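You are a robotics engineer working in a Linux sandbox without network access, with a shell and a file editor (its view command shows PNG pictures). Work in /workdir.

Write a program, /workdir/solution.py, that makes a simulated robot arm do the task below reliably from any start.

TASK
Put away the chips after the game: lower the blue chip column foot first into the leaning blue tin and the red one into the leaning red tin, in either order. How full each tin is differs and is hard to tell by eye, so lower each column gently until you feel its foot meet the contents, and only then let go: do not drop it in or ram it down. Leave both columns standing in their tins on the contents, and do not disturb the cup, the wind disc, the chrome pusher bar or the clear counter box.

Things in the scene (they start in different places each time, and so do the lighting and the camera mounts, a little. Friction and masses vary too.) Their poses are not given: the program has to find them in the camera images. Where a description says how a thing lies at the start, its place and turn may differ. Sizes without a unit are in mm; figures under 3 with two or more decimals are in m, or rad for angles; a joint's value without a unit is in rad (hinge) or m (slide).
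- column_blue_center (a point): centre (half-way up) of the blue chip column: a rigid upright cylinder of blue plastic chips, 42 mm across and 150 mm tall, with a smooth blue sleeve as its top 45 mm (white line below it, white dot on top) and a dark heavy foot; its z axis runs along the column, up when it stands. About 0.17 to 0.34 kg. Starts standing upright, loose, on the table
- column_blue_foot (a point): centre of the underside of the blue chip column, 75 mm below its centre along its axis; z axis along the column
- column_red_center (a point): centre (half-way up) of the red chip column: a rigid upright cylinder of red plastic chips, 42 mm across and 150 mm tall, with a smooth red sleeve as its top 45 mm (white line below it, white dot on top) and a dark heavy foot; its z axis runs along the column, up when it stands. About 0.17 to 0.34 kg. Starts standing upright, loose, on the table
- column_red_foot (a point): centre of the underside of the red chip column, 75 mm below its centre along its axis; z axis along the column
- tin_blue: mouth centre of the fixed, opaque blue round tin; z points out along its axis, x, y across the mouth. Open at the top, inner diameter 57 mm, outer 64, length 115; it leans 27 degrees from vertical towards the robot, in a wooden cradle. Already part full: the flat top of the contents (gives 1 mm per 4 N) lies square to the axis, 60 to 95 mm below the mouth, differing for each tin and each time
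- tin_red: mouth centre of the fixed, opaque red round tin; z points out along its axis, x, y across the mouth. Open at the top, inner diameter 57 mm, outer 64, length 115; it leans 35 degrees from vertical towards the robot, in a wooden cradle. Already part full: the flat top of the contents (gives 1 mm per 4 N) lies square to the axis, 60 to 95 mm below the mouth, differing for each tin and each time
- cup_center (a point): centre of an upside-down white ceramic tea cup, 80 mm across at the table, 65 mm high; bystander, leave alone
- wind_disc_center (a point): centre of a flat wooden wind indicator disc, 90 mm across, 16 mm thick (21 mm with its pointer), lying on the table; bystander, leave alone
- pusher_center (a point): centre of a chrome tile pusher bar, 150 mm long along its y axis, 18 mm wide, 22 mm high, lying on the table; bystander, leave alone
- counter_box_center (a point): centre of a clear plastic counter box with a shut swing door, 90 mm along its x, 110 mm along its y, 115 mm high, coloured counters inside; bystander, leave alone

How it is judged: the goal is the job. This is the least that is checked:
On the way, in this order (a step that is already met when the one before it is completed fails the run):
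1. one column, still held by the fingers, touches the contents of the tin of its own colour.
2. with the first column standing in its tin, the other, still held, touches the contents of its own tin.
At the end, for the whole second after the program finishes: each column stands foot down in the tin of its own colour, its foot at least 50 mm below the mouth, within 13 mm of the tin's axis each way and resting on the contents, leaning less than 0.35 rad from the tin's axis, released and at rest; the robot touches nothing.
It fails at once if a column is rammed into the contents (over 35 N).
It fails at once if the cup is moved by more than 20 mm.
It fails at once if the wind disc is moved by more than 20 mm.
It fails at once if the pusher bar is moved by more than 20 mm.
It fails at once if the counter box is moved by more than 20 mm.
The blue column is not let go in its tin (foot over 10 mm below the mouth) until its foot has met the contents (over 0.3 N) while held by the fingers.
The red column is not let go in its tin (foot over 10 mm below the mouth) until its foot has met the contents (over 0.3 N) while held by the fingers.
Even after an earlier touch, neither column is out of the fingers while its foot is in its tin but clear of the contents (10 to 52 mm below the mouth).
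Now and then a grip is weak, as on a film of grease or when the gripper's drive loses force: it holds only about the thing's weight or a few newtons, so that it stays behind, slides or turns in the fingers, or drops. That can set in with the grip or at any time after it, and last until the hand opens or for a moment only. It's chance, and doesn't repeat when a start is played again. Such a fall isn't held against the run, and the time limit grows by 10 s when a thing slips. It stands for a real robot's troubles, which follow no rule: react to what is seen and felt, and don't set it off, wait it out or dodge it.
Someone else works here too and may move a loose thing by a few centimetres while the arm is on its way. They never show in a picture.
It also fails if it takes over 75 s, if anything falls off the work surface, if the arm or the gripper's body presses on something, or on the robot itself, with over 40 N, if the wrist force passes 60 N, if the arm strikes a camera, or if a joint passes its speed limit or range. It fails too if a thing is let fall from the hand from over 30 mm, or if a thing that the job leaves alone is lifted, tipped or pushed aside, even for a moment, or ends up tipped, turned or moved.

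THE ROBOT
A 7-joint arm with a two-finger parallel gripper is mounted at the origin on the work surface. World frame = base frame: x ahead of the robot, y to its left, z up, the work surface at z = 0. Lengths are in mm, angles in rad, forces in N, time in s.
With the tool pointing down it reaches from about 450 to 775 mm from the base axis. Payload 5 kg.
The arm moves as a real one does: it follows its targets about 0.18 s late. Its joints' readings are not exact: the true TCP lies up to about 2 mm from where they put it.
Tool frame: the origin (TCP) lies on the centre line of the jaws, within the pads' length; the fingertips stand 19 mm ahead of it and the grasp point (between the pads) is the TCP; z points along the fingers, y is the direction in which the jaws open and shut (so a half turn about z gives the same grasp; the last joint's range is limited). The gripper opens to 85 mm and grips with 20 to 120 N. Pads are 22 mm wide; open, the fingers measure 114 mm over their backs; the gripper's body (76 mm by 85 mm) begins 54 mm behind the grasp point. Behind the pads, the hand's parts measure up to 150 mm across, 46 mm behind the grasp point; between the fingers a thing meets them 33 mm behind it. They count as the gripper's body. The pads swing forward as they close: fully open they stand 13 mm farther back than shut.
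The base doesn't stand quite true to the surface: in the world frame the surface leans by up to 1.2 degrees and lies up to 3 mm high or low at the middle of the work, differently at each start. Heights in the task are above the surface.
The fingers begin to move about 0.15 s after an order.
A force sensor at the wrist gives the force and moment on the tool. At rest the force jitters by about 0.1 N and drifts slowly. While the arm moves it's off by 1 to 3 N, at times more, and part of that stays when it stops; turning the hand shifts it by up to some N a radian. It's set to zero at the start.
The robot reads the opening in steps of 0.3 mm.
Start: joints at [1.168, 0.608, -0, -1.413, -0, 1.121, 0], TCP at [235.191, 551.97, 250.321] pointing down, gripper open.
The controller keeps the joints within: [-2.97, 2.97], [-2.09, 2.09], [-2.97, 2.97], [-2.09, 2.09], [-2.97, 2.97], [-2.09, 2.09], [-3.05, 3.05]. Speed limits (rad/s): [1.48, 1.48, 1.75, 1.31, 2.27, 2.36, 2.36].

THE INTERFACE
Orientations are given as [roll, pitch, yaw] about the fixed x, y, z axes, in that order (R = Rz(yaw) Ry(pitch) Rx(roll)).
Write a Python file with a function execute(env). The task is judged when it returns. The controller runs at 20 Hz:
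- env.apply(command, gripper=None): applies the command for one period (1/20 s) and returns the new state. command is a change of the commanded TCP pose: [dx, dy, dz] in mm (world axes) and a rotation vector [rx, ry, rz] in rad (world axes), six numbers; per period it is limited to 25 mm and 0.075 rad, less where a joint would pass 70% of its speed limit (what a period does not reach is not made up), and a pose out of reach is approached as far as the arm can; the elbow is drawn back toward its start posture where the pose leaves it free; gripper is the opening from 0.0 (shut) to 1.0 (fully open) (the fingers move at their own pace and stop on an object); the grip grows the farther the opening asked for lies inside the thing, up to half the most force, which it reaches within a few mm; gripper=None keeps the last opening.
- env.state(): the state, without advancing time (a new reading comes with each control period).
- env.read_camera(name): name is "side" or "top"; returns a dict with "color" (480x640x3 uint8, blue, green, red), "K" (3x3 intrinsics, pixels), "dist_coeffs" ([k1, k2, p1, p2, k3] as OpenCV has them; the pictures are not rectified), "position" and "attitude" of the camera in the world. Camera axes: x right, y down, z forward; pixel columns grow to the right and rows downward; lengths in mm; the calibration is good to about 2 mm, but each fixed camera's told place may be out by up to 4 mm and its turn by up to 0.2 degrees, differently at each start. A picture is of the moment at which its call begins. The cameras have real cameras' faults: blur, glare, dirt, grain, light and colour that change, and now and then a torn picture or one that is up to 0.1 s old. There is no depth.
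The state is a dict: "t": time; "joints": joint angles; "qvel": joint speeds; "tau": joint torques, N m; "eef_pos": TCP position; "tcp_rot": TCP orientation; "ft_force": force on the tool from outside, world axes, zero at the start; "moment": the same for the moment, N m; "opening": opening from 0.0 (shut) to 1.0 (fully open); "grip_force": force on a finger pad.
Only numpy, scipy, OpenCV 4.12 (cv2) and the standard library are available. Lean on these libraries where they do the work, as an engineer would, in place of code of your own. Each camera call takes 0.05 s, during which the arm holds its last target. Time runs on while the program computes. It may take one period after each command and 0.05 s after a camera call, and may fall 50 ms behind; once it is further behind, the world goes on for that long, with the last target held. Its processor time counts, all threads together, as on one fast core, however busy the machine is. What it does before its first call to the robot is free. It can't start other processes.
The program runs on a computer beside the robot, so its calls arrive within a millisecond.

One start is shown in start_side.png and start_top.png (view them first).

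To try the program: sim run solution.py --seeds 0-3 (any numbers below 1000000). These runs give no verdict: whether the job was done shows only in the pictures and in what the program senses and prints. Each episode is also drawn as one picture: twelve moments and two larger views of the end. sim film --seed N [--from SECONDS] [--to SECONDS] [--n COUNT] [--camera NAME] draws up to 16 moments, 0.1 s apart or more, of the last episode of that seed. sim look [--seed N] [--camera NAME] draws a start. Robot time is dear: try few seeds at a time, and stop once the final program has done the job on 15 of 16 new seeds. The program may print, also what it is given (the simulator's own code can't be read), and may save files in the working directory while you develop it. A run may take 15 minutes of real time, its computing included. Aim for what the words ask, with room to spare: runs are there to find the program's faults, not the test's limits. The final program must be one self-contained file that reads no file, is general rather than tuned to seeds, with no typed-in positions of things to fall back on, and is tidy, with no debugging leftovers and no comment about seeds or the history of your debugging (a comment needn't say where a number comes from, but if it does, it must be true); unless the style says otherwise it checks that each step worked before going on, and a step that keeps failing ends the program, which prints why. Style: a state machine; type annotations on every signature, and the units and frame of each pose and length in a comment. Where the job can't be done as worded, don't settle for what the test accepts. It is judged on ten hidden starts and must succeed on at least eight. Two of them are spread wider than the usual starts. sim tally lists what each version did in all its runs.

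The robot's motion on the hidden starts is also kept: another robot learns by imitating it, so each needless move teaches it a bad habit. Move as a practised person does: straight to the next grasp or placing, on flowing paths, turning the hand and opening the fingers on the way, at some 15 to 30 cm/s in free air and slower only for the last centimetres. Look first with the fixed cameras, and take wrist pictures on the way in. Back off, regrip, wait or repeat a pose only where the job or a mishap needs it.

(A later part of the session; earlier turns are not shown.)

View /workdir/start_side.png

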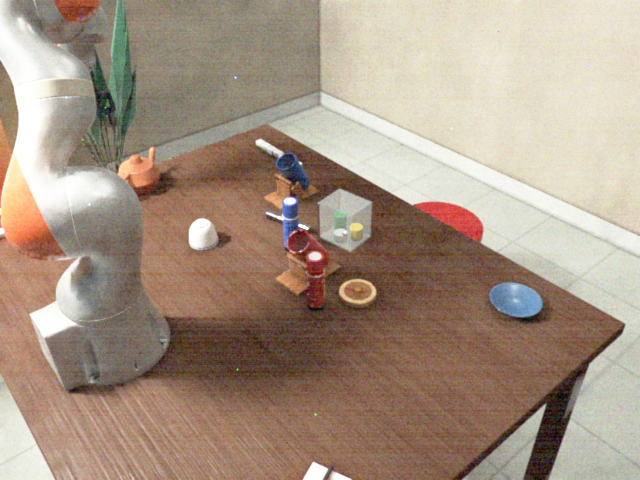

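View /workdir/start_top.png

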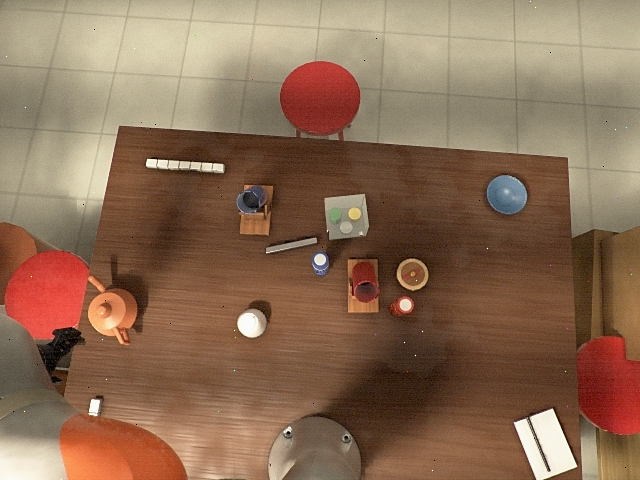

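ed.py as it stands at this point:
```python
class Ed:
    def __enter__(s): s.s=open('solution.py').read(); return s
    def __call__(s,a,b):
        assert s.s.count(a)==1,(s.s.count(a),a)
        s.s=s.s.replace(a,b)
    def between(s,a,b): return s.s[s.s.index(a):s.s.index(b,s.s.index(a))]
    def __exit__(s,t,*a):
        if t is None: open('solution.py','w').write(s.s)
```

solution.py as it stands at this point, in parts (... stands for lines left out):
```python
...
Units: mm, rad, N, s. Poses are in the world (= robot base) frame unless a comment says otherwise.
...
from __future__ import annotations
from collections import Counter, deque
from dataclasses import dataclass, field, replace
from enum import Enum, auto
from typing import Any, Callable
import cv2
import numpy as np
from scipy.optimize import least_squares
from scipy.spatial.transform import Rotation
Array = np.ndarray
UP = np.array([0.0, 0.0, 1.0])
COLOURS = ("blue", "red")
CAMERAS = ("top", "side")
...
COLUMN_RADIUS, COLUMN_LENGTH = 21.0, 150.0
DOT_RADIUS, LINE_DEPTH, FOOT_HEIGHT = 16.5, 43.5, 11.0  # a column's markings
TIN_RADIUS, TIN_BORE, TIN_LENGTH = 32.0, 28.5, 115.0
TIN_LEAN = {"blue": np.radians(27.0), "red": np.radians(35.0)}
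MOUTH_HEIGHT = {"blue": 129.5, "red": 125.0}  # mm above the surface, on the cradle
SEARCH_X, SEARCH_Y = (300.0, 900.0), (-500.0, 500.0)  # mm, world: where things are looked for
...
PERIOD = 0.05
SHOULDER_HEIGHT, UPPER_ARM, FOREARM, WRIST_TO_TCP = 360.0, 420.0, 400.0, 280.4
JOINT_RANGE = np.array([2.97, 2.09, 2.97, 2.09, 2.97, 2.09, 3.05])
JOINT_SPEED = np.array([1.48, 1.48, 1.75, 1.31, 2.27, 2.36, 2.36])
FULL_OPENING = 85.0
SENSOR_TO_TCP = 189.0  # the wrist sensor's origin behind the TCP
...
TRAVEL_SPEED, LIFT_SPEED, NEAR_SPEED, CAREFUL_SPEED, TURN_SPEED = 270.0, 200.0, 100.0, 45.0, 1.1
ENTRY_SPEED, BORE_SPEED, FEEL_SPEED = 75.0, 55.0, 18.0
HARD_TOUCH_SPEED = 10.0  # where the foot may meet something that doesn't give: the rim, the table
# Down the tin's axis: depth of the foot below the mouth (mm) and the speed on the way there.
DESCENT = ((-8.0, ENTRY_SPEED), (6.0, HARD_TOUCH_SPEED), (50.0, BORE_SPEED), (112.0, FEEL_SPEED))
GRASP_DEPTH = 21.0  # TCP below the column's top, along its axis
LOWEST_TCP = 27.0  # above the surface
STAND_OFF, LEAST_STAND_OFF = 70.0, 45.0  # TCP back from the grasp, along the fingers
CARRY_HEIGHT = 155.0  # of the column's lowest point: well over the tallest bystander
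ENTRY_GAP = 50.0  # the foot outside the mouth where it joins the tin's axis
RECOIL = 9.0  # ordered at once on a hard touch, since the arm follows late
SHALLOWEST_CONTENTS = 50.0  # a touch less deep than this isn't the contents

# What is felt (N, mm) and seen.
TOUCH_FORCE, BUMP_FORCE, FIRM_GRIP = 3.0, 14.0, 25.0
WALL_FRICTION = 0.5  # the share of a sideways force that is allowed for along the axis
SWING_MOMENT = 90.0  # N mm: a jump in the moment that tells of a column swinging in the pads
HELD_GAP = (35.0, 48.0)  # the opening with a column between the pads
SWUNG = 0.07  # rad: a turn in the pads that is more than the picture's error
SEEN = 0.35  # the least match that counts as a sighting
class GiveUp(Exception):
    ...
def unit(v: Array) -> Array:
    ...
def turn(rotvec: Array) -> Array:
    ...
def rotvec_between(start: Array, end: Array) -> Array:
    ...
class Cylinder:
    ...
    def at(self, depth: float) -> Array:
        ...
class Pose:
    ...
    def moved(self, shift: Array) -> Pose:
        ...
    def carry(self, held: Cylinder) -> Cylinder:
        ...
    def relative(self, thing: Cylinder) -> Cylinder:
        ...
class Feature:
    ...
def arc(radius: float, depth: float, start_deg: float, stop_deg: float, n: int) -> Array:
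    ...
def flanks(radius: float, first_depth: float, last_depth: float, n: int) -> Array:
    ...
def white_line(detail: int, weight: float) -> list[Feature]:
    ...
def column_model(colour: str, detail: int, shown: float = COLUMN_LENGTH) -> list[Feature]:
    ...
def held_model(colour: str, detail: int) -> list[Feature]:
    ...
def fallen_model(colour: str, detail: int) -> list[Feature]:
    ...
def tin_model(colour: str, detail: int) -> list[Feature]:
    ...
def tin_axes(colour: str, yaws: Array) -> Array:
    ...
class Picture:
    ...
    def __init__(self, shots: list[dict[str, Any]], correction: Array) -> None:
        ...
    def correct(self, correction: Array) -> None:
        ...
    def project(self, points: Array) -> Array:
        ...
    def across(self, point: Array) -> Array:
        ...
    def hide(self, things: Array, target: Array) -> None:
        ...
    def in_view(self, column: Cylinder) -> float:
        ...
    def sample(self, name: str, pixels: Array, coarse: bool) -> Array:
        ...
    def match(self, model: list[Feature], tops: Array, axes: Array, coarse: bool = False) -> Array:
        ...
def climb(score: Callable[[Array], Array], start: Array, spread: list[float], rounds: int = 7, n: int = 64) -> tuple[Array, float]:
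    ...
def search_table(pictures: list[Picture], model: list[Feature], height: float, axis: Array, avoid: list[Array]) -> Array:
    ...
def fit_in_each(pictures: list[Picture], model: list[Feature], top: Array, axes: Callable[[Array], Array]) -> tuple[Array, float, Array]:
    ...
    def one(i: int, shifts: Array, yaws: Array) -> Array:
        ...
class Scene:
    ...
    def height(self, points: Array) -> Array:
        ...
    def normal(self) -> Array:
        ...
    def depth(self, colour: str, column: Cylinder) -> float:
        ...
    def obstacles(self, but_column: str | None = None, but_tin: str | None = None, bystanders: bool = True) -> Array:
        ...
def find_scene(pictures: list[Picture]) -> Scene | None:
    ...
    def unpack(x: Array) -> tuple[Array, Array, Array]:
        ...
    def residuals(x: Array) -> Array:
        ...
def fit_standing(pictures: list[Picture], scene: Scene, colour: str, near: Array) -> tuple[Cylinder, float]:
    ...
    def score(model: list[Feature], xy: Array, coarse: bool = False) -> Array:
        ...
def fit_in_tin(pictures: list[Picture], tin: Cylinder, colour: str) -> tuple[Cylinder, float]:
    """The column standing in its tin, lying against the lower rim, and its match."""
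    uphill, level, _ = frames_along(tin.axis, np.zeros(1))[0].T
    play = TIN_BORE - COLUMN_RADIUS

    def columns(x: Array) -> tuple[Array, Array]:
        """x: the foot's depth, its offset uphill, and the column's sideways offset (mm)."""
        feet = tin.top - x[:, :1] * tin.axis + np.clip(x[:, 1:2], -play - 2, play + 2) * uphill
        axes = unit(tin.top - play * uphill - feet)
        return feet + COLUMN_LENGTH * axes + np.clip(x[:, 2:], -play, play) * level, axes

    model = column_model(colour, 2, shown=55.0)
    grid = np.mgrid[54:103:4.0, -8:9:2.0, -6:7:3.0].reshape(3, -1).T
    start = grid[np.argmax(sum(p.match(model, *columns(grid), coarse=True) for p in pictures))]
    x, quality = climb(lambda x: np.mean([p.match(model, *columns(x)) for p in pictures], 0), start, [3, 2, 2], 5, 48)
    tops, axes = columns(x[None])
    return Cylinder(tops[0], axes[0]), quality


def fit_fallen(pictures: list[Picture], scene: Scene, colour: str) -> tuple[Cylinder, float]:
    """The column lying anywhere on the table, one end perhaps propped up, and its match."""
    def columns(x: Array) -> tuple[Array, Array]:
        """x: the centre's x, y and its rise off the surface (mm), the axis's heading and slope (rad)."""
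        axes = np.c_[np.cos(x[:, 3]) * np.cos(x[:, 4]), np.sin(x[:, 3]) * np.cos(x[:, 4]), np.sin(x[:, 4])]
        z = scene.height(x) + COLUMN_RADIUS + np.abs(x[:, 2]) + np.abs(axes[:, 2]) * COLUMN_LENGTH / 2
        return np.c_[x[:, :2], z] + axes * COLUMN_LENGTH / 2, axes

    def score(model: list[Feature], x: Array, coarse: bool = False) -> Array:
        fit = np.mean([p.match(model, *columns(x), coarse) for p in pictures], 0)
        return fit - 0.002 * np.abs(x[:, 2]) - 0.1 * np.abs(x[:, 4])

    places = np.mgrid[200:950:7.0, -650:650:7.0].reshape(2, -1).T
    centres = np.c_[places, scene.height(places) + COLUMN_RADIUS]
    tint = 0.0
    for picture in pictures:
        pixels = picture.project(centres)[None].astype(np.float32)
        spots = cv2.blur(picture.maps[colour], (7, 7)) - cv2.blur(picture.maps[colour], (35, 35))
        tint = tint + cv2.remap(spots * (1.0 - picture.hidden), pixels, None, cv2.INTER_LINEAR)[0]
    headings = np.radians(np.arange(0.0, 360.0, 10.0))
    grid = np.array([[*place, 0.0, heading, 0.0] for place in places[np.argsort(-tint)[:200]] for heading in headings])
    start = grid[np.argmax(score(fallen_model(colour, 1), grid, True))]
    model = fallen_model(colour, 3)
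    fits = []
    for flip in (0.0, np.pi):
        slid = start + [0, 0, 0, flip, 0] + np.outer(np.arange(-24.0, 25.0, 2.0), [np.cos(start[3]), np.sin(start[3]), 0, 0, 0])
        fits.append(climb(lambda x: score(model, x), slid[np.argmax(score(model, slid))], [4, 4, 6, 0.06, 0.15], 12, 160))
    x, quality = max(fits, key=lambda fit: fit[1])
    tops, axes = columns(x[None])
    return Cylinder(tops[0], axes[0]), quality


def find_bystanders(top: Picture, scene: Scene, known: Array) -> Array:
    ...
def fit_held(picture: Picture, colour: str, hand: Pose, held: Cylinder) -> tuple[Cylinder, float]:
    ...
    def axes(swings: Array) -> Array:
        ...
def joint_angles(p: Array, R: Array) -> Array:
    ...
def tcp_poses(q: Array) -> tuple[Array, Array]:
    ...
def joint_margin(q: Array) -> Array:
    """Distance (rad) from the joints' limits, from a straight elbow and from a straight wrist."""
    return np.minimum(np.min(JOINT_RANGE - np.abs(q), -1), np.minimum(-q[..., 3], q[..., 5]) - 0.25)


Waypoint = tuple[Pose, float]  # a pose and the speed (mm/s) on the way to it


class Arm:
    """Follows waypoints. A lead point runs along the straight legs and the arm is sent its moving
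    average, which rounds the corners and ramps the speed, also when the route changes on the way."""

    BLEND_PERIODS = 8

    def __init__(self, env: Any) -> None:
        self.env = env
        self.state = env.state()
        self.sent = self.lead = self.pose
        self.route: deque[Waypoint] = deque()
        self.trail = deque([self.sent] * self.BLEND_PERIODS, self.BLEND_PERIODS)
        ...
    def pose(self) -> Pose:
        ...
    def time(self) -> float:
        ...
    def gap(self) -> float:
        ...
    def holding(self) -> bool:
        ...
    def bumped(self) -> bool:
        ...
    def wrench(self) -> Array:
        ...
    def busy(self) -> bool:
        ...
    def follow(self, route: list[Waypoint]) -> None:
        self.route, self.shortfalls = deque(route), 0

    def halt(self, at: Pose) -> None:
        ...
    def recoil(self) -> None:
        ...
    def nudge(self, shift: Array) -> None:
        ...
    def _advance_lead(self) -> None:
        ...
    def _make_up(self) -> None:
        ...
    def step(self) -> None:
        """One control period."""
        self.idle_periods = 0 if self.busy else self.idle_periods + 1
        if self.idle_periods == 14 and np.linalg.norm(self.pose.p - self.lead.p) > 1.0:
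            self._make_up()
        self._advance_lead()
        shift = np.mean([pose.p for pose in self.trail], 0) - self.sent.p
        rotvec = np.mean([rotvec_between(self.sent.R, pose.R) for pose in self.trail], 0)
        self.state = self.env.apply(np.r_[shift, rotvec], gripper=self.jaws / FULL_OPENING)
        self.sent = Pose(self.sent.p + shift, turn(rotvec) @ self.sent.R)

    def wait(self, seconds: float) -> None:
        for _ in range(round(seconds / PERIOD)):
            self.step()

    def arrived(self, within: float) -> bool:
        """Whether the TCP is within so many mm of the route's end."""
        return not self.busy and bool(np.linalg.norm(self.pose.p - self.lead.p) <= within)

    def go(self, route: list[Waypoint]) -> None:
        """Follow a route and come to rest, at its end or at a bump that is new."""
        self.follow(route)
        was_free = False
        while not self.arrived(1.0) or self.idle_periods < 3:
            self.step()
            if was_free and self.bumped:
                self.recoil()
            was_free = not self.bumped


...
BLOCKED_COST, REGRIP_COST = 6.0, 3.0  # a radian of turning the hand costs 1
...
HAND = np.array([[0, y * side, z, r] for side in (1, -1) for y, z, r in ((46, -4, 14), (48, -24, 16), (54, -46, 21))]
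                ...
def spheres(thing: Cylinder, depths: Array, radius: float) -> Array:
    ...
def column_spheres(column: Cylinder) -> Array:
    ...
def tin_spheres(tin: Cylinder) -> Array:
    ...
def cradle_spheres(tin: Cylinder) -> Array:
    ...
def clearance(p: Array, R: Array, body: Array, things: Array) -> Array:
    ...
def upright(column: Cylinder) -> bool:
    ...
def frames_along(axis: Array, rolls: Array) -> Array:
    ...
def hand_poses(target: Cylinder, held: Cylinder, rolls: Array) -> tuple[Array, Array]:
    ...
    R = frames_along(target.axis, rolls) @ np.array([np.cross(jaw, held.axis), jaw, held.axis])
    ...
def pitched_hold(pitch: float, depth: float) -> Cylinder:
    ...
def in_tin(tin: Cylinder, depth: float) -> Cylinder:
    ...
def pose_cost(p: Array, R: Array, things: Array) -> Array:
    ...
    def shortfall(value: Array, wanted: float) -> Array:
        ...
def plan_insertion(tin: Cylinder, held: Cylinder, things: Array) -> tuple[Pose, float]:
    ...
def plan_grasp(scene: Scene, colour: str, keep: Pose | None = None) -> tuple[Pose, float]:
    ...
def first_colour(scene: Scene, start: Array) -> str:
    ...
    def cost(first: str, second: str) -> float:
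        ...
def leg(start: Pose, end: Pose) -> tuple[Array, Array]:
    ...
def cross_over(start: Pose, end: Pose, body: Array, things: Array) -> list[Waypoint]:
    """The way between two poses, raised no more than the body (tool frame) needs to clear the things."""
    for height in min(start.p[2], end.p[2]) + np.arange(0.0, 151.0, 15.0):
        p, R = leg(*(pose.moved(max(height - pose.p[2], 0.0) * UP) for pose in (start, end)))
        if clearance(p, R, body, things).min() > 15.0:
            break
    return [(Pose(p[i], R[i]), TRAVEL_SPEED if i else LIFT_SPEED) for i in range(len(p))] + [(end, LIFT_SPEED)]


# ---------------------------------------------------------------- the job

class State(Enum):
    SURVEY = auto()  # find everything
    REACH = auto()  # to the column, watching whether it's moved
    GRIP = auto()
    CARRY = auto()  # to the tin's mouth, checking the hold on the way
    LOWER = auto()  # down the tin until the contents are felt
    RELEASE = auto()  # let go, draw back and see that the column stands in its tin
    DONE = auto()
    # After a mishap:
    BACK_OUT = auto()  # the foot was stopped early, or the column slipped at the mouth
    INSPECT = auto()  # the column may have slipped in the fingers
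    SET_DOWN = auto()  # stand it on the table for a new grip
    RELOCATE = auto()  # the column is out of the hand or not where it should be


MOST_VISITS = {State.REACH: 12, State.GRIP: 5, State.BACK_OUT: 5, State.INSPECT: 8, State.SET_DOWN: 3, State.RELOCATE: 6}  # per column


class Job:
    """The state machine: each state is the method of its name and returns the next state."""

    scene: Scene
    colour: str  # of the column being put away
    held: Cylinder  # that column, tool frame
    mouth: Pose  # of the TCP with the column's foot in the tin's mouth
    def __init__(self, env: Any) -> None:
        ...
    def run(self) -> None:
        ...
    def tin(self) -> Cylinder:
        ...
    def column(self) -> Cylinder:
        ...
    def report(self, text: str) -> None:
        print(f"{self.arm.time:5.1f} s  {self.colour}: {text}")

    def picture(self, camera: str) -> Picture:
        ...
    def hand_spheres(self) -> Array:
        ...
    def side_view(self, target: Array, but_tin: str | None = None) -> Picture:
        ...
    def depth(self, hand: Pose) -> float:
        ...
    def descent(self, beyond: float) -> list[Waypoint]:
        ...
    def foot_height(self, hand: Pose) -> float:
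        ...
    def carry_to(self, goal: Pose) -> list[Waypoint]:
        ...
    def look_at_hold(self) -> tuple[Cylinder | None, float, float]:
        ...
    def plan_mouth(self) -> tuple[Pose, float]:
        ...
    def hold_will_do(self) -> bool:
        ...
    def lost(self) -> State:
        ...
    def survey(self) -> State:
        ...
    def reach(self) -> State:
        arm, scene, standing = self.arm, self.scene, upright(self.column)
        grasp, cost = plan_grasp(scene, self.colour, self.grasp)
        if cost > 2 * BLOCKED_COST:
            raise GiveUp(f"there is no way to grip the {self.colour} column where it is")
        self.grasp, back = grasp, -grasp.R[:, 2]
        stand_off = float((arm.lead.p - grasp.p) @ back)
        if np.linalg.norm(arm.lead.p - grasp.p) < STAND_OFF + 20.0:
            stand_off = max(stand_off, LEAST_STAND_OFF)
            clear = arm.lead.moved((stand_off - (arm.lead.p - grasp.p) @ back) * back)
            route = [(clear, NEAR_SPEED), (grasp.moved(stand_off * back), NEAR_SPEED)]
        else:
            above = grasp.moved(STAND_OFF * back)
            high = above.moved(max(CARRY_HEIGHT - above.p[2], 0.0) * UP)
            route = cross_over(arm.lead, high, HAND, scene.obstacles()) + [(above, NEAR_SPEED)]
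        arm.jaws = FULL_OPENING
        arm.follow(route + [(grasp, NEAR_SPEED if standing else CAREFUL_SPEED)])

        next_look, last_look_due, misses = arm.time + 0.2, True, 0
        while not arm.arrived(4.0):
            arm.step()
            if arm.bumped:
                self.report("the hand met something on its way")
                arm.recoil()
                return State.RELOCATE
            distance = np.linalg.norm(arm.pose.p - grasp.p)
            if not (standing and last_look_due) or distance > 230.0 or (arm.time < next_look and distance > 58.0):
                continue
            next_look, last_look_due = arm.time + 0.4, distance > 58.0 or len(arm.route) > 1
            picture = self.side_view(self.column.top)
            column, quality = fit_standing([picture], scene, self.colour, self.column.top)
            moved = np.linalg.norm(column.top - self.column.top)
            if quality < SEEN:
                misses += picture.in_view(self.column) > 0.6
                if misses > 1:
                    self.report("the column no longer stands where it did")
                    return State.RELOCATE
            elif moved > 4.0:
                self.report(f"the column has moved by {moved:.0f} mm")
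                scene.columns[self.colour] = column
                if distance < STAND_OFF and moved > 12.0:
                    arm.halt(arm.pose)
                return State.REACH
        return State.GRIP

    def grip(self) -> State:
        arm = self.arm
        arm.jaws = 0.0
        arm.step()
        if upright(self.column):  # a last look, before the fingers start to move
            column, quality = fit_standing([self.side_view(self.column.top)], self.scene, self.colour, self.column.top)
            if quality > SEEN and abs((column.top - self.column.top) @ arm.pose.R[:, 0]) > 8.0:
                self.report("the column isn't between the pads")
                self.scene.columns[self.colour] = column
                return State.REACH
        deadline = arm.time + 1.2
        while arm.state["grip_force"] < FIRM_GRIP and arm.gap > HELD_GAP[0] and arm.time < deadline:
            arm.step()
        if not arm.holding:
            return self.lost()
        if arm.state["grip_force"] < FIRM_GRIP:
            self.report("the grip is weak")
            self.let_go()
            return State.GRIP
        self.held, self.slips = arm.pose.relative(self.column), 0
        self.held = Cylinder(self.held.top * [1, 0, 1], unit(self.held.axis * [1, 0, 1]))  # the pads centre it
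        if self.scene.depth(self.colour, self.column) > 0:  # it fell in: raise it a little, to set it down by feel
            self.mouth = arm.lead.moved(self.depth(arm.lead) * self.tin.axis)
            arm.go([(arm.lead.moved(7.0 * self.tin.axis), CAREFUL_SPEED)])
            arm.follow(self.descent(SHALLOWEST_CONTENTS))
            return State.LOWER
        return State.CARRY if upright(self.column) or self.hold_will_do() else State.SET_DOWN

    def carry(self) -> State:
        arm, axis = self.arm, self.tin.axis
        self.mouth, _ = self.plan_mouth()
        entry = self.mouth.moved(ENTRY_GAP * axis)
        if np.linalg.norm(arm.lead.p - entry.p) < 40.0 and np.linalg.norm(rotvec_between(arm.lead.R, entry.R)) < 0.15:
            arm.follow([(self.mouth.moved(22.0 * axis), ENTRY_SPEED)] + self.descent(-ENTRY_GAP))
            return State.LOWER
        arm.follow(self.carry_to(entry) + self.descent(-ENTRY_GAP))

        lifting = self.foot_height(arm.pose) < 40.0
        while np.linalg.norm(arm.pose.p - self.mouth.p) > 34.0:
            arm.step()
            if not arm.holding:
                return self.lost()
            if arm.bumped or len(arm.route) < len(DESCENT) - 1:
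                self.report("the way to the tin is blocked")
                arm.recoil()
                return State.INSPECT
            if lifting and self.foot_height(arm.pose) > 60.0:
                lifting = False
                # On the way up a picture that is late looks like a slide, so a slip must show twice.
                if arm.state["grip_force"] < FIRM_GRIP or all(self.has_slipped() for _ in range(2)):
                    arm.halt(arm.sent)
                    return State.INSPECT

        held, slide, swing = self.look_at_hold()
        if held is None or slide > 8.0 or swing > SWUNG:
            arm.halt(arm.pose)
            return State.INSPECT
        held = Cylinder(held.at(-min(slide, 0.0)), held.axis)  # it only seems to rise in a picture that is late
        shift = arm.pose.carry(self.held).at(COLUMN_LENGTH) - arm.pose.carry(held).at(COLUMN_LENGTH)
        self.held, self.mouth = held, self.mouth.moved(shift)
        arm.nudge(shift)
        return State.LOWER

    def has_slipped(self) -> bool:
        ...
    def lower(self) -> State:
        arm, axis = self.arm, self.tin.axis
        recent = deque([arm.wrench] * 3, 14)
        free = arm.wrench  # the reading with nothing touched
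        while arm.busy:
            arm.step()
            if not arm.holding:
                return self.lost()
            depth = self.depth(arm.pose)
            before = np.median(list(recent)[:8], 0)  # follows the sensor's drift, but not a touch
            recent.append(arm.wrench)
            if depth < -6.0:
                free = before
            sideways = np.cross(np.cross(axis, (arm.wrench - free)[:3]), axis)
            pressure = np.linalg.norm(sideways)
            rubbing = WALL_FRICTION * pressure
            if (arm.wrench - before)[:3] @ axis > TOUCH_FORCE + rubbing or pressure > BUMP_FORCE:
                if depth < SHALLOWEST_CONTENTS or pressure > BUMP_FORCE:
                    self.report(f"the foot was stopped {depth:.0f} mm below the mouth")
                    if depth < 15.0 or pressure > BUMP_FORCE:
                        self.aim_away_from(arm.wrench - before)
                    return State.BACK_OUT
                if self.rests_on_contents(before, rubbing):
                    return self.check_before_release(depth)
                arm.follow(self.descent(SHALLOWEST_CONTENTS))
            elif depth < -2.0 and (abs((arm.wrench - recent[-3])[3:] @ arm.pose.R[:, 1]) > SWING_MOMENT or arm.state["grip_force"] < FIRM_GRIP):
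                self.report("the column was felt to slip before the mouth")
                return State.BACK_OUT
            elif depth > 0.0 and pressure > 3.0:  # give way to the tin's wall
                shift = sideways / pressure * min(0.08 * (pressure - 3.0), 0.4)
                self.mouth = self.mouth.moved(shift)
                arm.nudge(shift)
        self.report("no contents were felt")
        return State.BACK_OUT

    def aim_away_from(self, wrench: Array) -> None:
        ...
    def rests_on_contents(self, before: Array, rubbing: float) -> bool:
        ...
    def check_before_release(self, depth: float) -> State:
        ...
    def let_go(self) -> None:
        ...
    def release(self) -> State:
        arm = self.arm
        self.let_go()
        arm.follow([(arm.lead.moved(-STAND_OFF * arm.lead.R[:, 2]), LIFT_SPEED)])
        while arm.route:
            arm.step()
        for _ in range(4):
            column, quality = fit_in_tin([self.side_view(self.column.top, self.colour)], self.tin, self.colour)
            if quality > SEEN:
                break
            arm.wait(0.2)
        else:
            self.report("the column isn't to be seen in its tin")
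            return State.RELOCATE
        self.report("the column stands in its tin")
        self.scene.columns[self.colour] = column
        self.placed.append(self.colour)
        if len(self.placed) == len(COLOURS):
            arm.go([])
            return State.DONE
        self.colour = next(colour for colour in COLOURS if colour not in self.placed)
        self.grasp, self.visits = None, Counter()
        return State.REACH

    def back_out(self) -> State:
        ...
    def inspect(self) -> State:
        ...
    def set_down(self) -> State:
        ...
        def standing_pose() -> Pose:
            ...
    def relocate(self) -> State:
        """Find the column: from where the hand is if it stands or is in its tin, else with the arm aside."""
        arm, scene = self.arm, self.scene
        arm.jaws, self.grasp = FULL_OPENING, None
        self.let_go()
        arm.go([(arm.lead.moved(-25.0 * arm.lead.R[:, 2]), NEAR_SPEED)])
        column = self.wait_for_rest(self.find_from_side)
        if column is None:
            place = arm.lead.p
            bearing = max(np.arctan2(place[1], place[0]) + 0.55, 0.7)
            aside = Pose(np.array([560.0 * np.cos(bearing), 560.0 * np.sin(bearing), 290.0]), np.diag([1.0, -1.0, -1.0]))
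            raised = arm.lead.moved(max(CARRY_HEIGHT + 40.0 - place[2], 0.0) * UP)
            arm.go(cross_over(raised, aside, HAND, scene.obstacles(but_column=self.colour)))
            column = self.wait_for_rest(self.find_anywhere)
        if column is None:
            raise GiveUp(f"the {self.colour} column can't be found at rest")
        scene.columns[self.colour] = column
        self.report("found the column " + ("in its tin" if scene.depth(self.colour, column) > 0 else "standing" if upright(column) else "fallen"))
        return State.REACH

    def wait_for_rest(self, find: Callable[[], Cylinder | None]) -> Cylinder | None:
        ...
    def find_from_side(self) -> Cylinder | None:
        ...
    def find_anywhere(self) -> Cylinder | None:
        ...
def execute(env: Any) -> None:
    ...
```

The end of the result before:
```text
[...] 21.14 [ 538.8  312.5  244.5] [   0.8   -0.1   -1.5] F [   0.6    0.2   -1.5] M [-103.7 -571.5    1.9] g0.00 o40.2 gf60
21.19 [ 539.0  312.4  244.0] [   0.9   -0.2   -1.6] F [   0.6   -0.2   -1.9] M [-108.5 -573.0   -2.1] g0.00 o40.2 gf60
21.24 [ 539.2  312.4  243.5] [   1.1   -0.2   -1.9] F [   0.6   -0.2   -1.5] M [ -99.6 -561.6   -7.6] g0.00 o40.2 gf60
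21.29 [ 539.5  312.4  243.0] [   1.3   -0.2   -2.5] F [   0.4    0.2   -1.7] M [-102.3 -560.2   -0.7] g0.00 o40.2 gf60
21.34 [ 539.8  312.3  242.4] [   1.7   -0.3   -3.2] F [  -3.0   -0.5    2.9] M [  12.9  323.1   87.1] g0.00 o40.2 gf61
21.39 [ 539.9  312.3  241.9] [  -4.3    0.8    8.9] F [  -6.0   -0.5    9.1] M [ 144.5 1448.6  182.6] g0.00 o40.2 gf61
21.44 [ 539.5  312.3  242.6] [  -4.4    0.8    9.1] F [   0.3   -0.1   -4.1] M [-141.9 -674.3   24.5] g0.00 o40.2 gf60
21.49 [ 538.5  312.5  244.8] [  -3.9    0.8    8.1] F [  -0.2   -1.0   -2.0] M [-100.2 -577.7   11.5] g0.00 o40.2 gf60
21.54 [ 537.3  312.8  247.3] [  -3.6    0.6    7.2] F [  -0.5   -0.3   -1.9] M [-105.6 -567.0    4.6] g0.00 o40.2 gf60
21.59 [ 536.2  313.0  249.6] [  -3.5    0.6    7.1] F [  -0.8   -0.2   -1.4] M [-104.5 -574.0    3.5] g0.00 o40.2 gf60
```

```bash
cd /workdir; python3 - <<'E'
from ed import Ed
with Ed() as r:
    r(r.between('    uphill, level, _ =','    tops, axes = columns(x[None])'),'''    uphill, level, _ = frames_along(tin.axis, np.zeros(1))[0].T
    play = TIN_BORE - COLUMN_RADIUS

    def columns(x: Array) -> tuple[Array, Array]:
        """x: the foot's depth, its offset uphill, and the column's offset sideways (mm)."""
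        feet = tin.top - x[:, :1] * tin.axis + np.clip(x[:, 1:2], -play - 2, play + 2) * uphill
        axes = unit(tin.top - play * uphill - feet)
        return feet + COLUMN_LENGTH * axes + np.clip(x[:, 2:], -1.5, 1.5) * level, axes

    model = column_model(colour, 2, shown=55.0)
    grid = np.mgrid[52:103:3.0, -9:10:1.5, 0:1].reshape(3, -1).T
    start = grid[np.argmax(sum(p.match(model, *columns(grid), coarse=True) for p in pictures))]
    x, quality = climb(lambda x: np.mean([p.match(model, *columns(x)) for p in pictures], 0), start, [3, 2, 1], 5, 48)
''')
    r('self.lead.p) > 1.0:','self.lead.p) > self.TOLERANCE:')
    r('    BLEND_PERIODS = 8\n','    BLEND_PERIODS = 8\n    TOLERANCE = 2.5  # mm: at rest, the TCP is this near its target\n')
    r(r.between('    def arrived','    def go('),'')
    r('while not self.arrived(1.0) or self.idle_periods < 3:','while self.idle_periods < 5 or np.linalg.norm(self.pose.p - self.lead.p) > self.TOLERANCE:')
    r('''        self.route, self.shortfalls = deque(route), 0
''','''        self.route, self.shortfalls, self.idle_periods = deque(route), 0, 0
''')
    r('CARRY_HEIGHT = 155.0  # of the column\'s lowest point: well over the tallest bystander','CARRY_HEIGHT = 168.0  # of the column\'s lowest point: over the bystanders and a standing column')
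    r(r.between('        next_look, last_look_due, misses','    def carry(self)'),'''        next_look, last_look_due, misses = arm.time + 0.2, True, 0
        while arm.route or np.linalg.norm(arm.pose.p - grasp.p) > (12.0 if standing else 4.0):
            arm.step()
            if arm.bumped:
                self.report("the hand met something on its way")
                arm.recoil()
                return State.RELOCATE
            distance = np.linalg.norm(arm.pose.p - grasp.p)
            last_moment = distance < 58.0 and len(arm.route) <= 1
            if not (standing and last_look_due and distance < 230.0 and (last_moment or arm.time > next_look)):
                continue
            next_look, last_look_due = arm.time + 0.4, not last_moment
            moved, missing = self.watch_columns()
            misses += missing
            if misses > 1:
                self.report("the column no longer stands where it did")
                return State.RELOCATE
            if moved > 0.0:
                if distance < STAND_OFF and moved > 12.0:
                    arm.halt(arm.pose)
                return State.REACH
        return State.GRIP

    def watch_columns(self) -> tuple[float, bool]:
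        """Bring the standing columns' places up to date from one side picture. Returns the farthest
        that one has moved (mm), and whether the column to be gripped is plainly not there."""
        scene, picture, farthest, missing = self.scene, self.picture("side"), 0.0, False
        for colour, last in list(scene.columns.items()):
            if not upright(last):
                continue
            picture.hide(np.r_[self.hand_spheres(), scene.obstacles(but_column=colour, bystanders=False)], last.top)
            column, quality = fit_standing([picture], scene, colour, last.top)
            moved = float(np.linalg.norm(column.top - last.top))
            if colour == self.colour:
                missing = quality < SEEN and picture.in_view(last) > 0.6
            if moved > 4.5 and quality > (SEEN if colour == self.colour else 2 * SEEN):
                self.report(f"the {colour} column has moved by {moved:.0f} mm")
                scene.columns[colour], farthest = column, max(farthest, moved)
        return farthest, missing

    def grip(self) -> State:
        arm = self.arm
        arm.jaws = 0.0
        arm.step()
        if upright(self.column):  # a last look, before the fingers start to move
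            self.watch_columns()
            if abs(self.grasp.relative(self.column).at(GRASP_DEPTH)[0]) > 8.0:
                return State.REACH
        self.untouched, deadline = arm.wrench, arm.time + 1.2
        while arm.state["grip_force"] < FIRM_GRIP and arm.gap > HELD_GAP[0] and arm.time < deadline:
            arm.step()
        if not arm.holding:
            return self.lost()
        if arm.state["grip_force"] < FIRM_GRIP:
            self.report("the grip is weak")
            self.let_go()
            return State.GRIP
        held, self.slips = arm.pose.relative(self.column), 0
        self.held = Cylinder(held.top * [1, 0, 1], unit(held.axis * [1, 0, 1]))  # the pads centre it
        if self.scene.depth(self.colour, self.column) > 0:  # it fell in: feel that it is on the contents
            self.mouth = arm.lead.moved(self.depth(arm.lead) * self.tin.axis)
            arm.follow(self.descent(SHALLOWEST_CONTENTS))
            return State.LOWER
        return State.CARRY if upright(self.column) or self.hold_will_do() else State.SET_DOWN

''')
    r('''        if held is None or slide > 8.0 or swing > SWUNG:
''','''        if held is None or slide > 8.0 or swing > SWUNG or not upright(self.column):  # a fallen one is gripped less exactly
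''')
    r('''        recent = deque([arm.wrench] * 3, 14)
        free = arm.wrench  # the reading with nothing touched
        while arm.busy:''','''        recent, false_touches = deque([arm.wrench] * 3, 14), 0
        while arm.busy and false_touches < 4:''')
    r('free = before','self.untouched = before')
    r('(arm.wrench - free)','(arm.wrench - self.untouched)')
    r('''                    return self.check_before_release(depth)
''','''                    return self.check_before_release(depth)
                false_touches += 1
''')
    r('''    mouth: Pose  #''','''    untouched: Array  # the wrench (N, N mm) when nothing pushes on it
    mouth: Pose  #''')
    r('''        self.let_go()
        arm.go([(arm.lead.moved(-25.0 * arm.lead.R[:, 2]), NEAR_SPEED)])
''','''        self.let_go()
        low = arm.lead.p[2] < COLUMN_LENGTH + LEAST_STAND_OFF  # the fingers may be round it, and hide it
        arm.go([(arm.lead.moved(-35.0 * arm.lead.R[:, 2]), NEAR_SPEED)] if low else [])
''')
    r('arm.jaws, self.grasp = FULL_OPENING, None','self.grasp = None')
    r('print(f"{self.arm.time:5.1f} s  {self.colour}: {text}")','print(f"{self.arm.time:5.1f} s  [{self.colour}] {text}")')
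E
(cat solution.py; echo "MODES=['tin','tin']"; cat inj_drop.txt wrap.txt) > dev.py; sim run dev.py --seeds 17,22 | grep -v drawn
(cat solution.py; echo "MODES=[None,'mouth']"; cat inj_drop.txt wrap.txt) > dev.py; sim run dev.py --seeds 23,24,25
```

```text
seed 17: ran (27.43 s, 0.18 s of it while the program computed)
  peaks (forces smoothed over 0.04 s; joint_speed as a share of its limit): {'wrist_N': 24.94, 'joint_speed': 0.58}
  printed:
    log 879406
    inject tin 8.03
      8.5 s  [blue] the column is out of the fingers
      9.6 s  [blue] found the column in its tin
     12.1 s  [blue] the foot met the contents 92 mm below the mouth
     12.8 s  [blue] the column stands in its tin
    inject tin 19.53
     20.0 s  [red] the column is out of the fingers
     21.8 s  [red] found the column in its tin
     24.8 s  [red] the foot met the contents 84 mm below the mouth
     25.5 s  [red] the column stands in its tin
seed 22: ran (52.35 s, 0.2 s of it while the program computed)
  peaks (forces smoothed over 0.04 s; joint_speed as a share of its limit): {'wrist_N': 15.28, 'joint_speed': 0.6}
  printed:
    log 79153
    inject tin 8.75
      9.2 s  [red] the foot was stopped 45 mm below the mouth
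     10.9 s  [red] the column has slid by 31 mm and swung by 2 degrees
     10.9 s  [red] setting the column down for a new grip
     16.9 s  [red] found the column standing
     25.1 s  [red] the foot met the contents 76 mm below the mouth
     25.9 s  [red] the column stands in its tin
    inject tin 33.1
     33.5 s  [blue] the foot was stopped 45 mm below the mouth
     35.2 s  [blue] the column has slid by 38 mm and swung by 1 degrees
     35.2 s  [blue] setting the column down for a new grip
     41.4 s  [blue] found the column standing
     49.6 s  [blue] the foot met the contents 77 mm below the mouth
     50.4 s  [blue] the column stands in its tin
2 run
seed 23: ran (37.9 s, 0.5 s of it while the program computed)
  peaks (forces smoothed over 0.04 s; joint_speed as a share of its limit): {'wrist_N': 8.09, 'joint_speed': 0.58}; upsets: ['column_blue was moved 27 mm at 3.0 s']
  printed:
    log 775754
      3.2 s  [red] the blue column has moved by 27 mm
      8.1 s  [red] the column has slid by 2 mm and swung by 4 degrees
     13.1 s  [red] the foot met the contents 84 mm below the mouth
     13.8 s  [red] the column stands in its tin
    inject mouth 18.76
     19.5 s  [blue] the column is out of the fingers
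     23.0 s  [blue] found the column fallen
     35.2 s  [blue] the foot met the contents 81 mm below the mouth
     36.0 s  [blue] the column stands in its tin
seed 24: ran (36.01 s, 0.36 s of it while the program computed)
  peaks (forces smoothed over 0.04 s; joint_speed as a share of its limit): {'wrist_N': 9.24, 'joint_speed': 0.66}; upsets: ['column_blue was moved 35 mm at 2.2 s']
  printed:
    log 547806
      2.6 s  [blue] the blue column has moved by 37 mm
     10.7 s  [blue] the foot met the contents 68 mm below the mouth
     11.5 s  [blue] the column stands in its tin
    inject mouth 17.77
     18.5 s  [red] the column is out of the fingers
     21.8 s  [red] found the column fallen
     33.3 s  [red] the foot met the contents 69 mm below the mouth
     34.1 s  [red] the column stands in its tin
seed 25: ran (38.43 s, 0.43 s of it while the program computed)
  peaks (forces smoothed over 0.04 s; joint_speed as a share of its limit): {'wrist_N': 10.6, 'joint_speed': 0.59}
  printed:
    log 668953
     11.9 s  [blue] the foot met the contents 89 mm below the mouth
     12.6 s  [blue] the column stands in its tin
    inject mouth 16.98
     17.5 s  [red] the column is out of the fingers
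     22.3 s  [red] found the column fallen
     35.7 s  [red] the foot met the contents 63 mm below the mouth
     36.5 s  [red] the column stands in its tin
seed 23 drawn, picture: /workdir/pics/film_56_23.png
seed 24 drawn, picture: /workdir/pics/film_56_24.png
seed 25 drawn, picture: /workdir/pics/film_56_25.png
3 run
```

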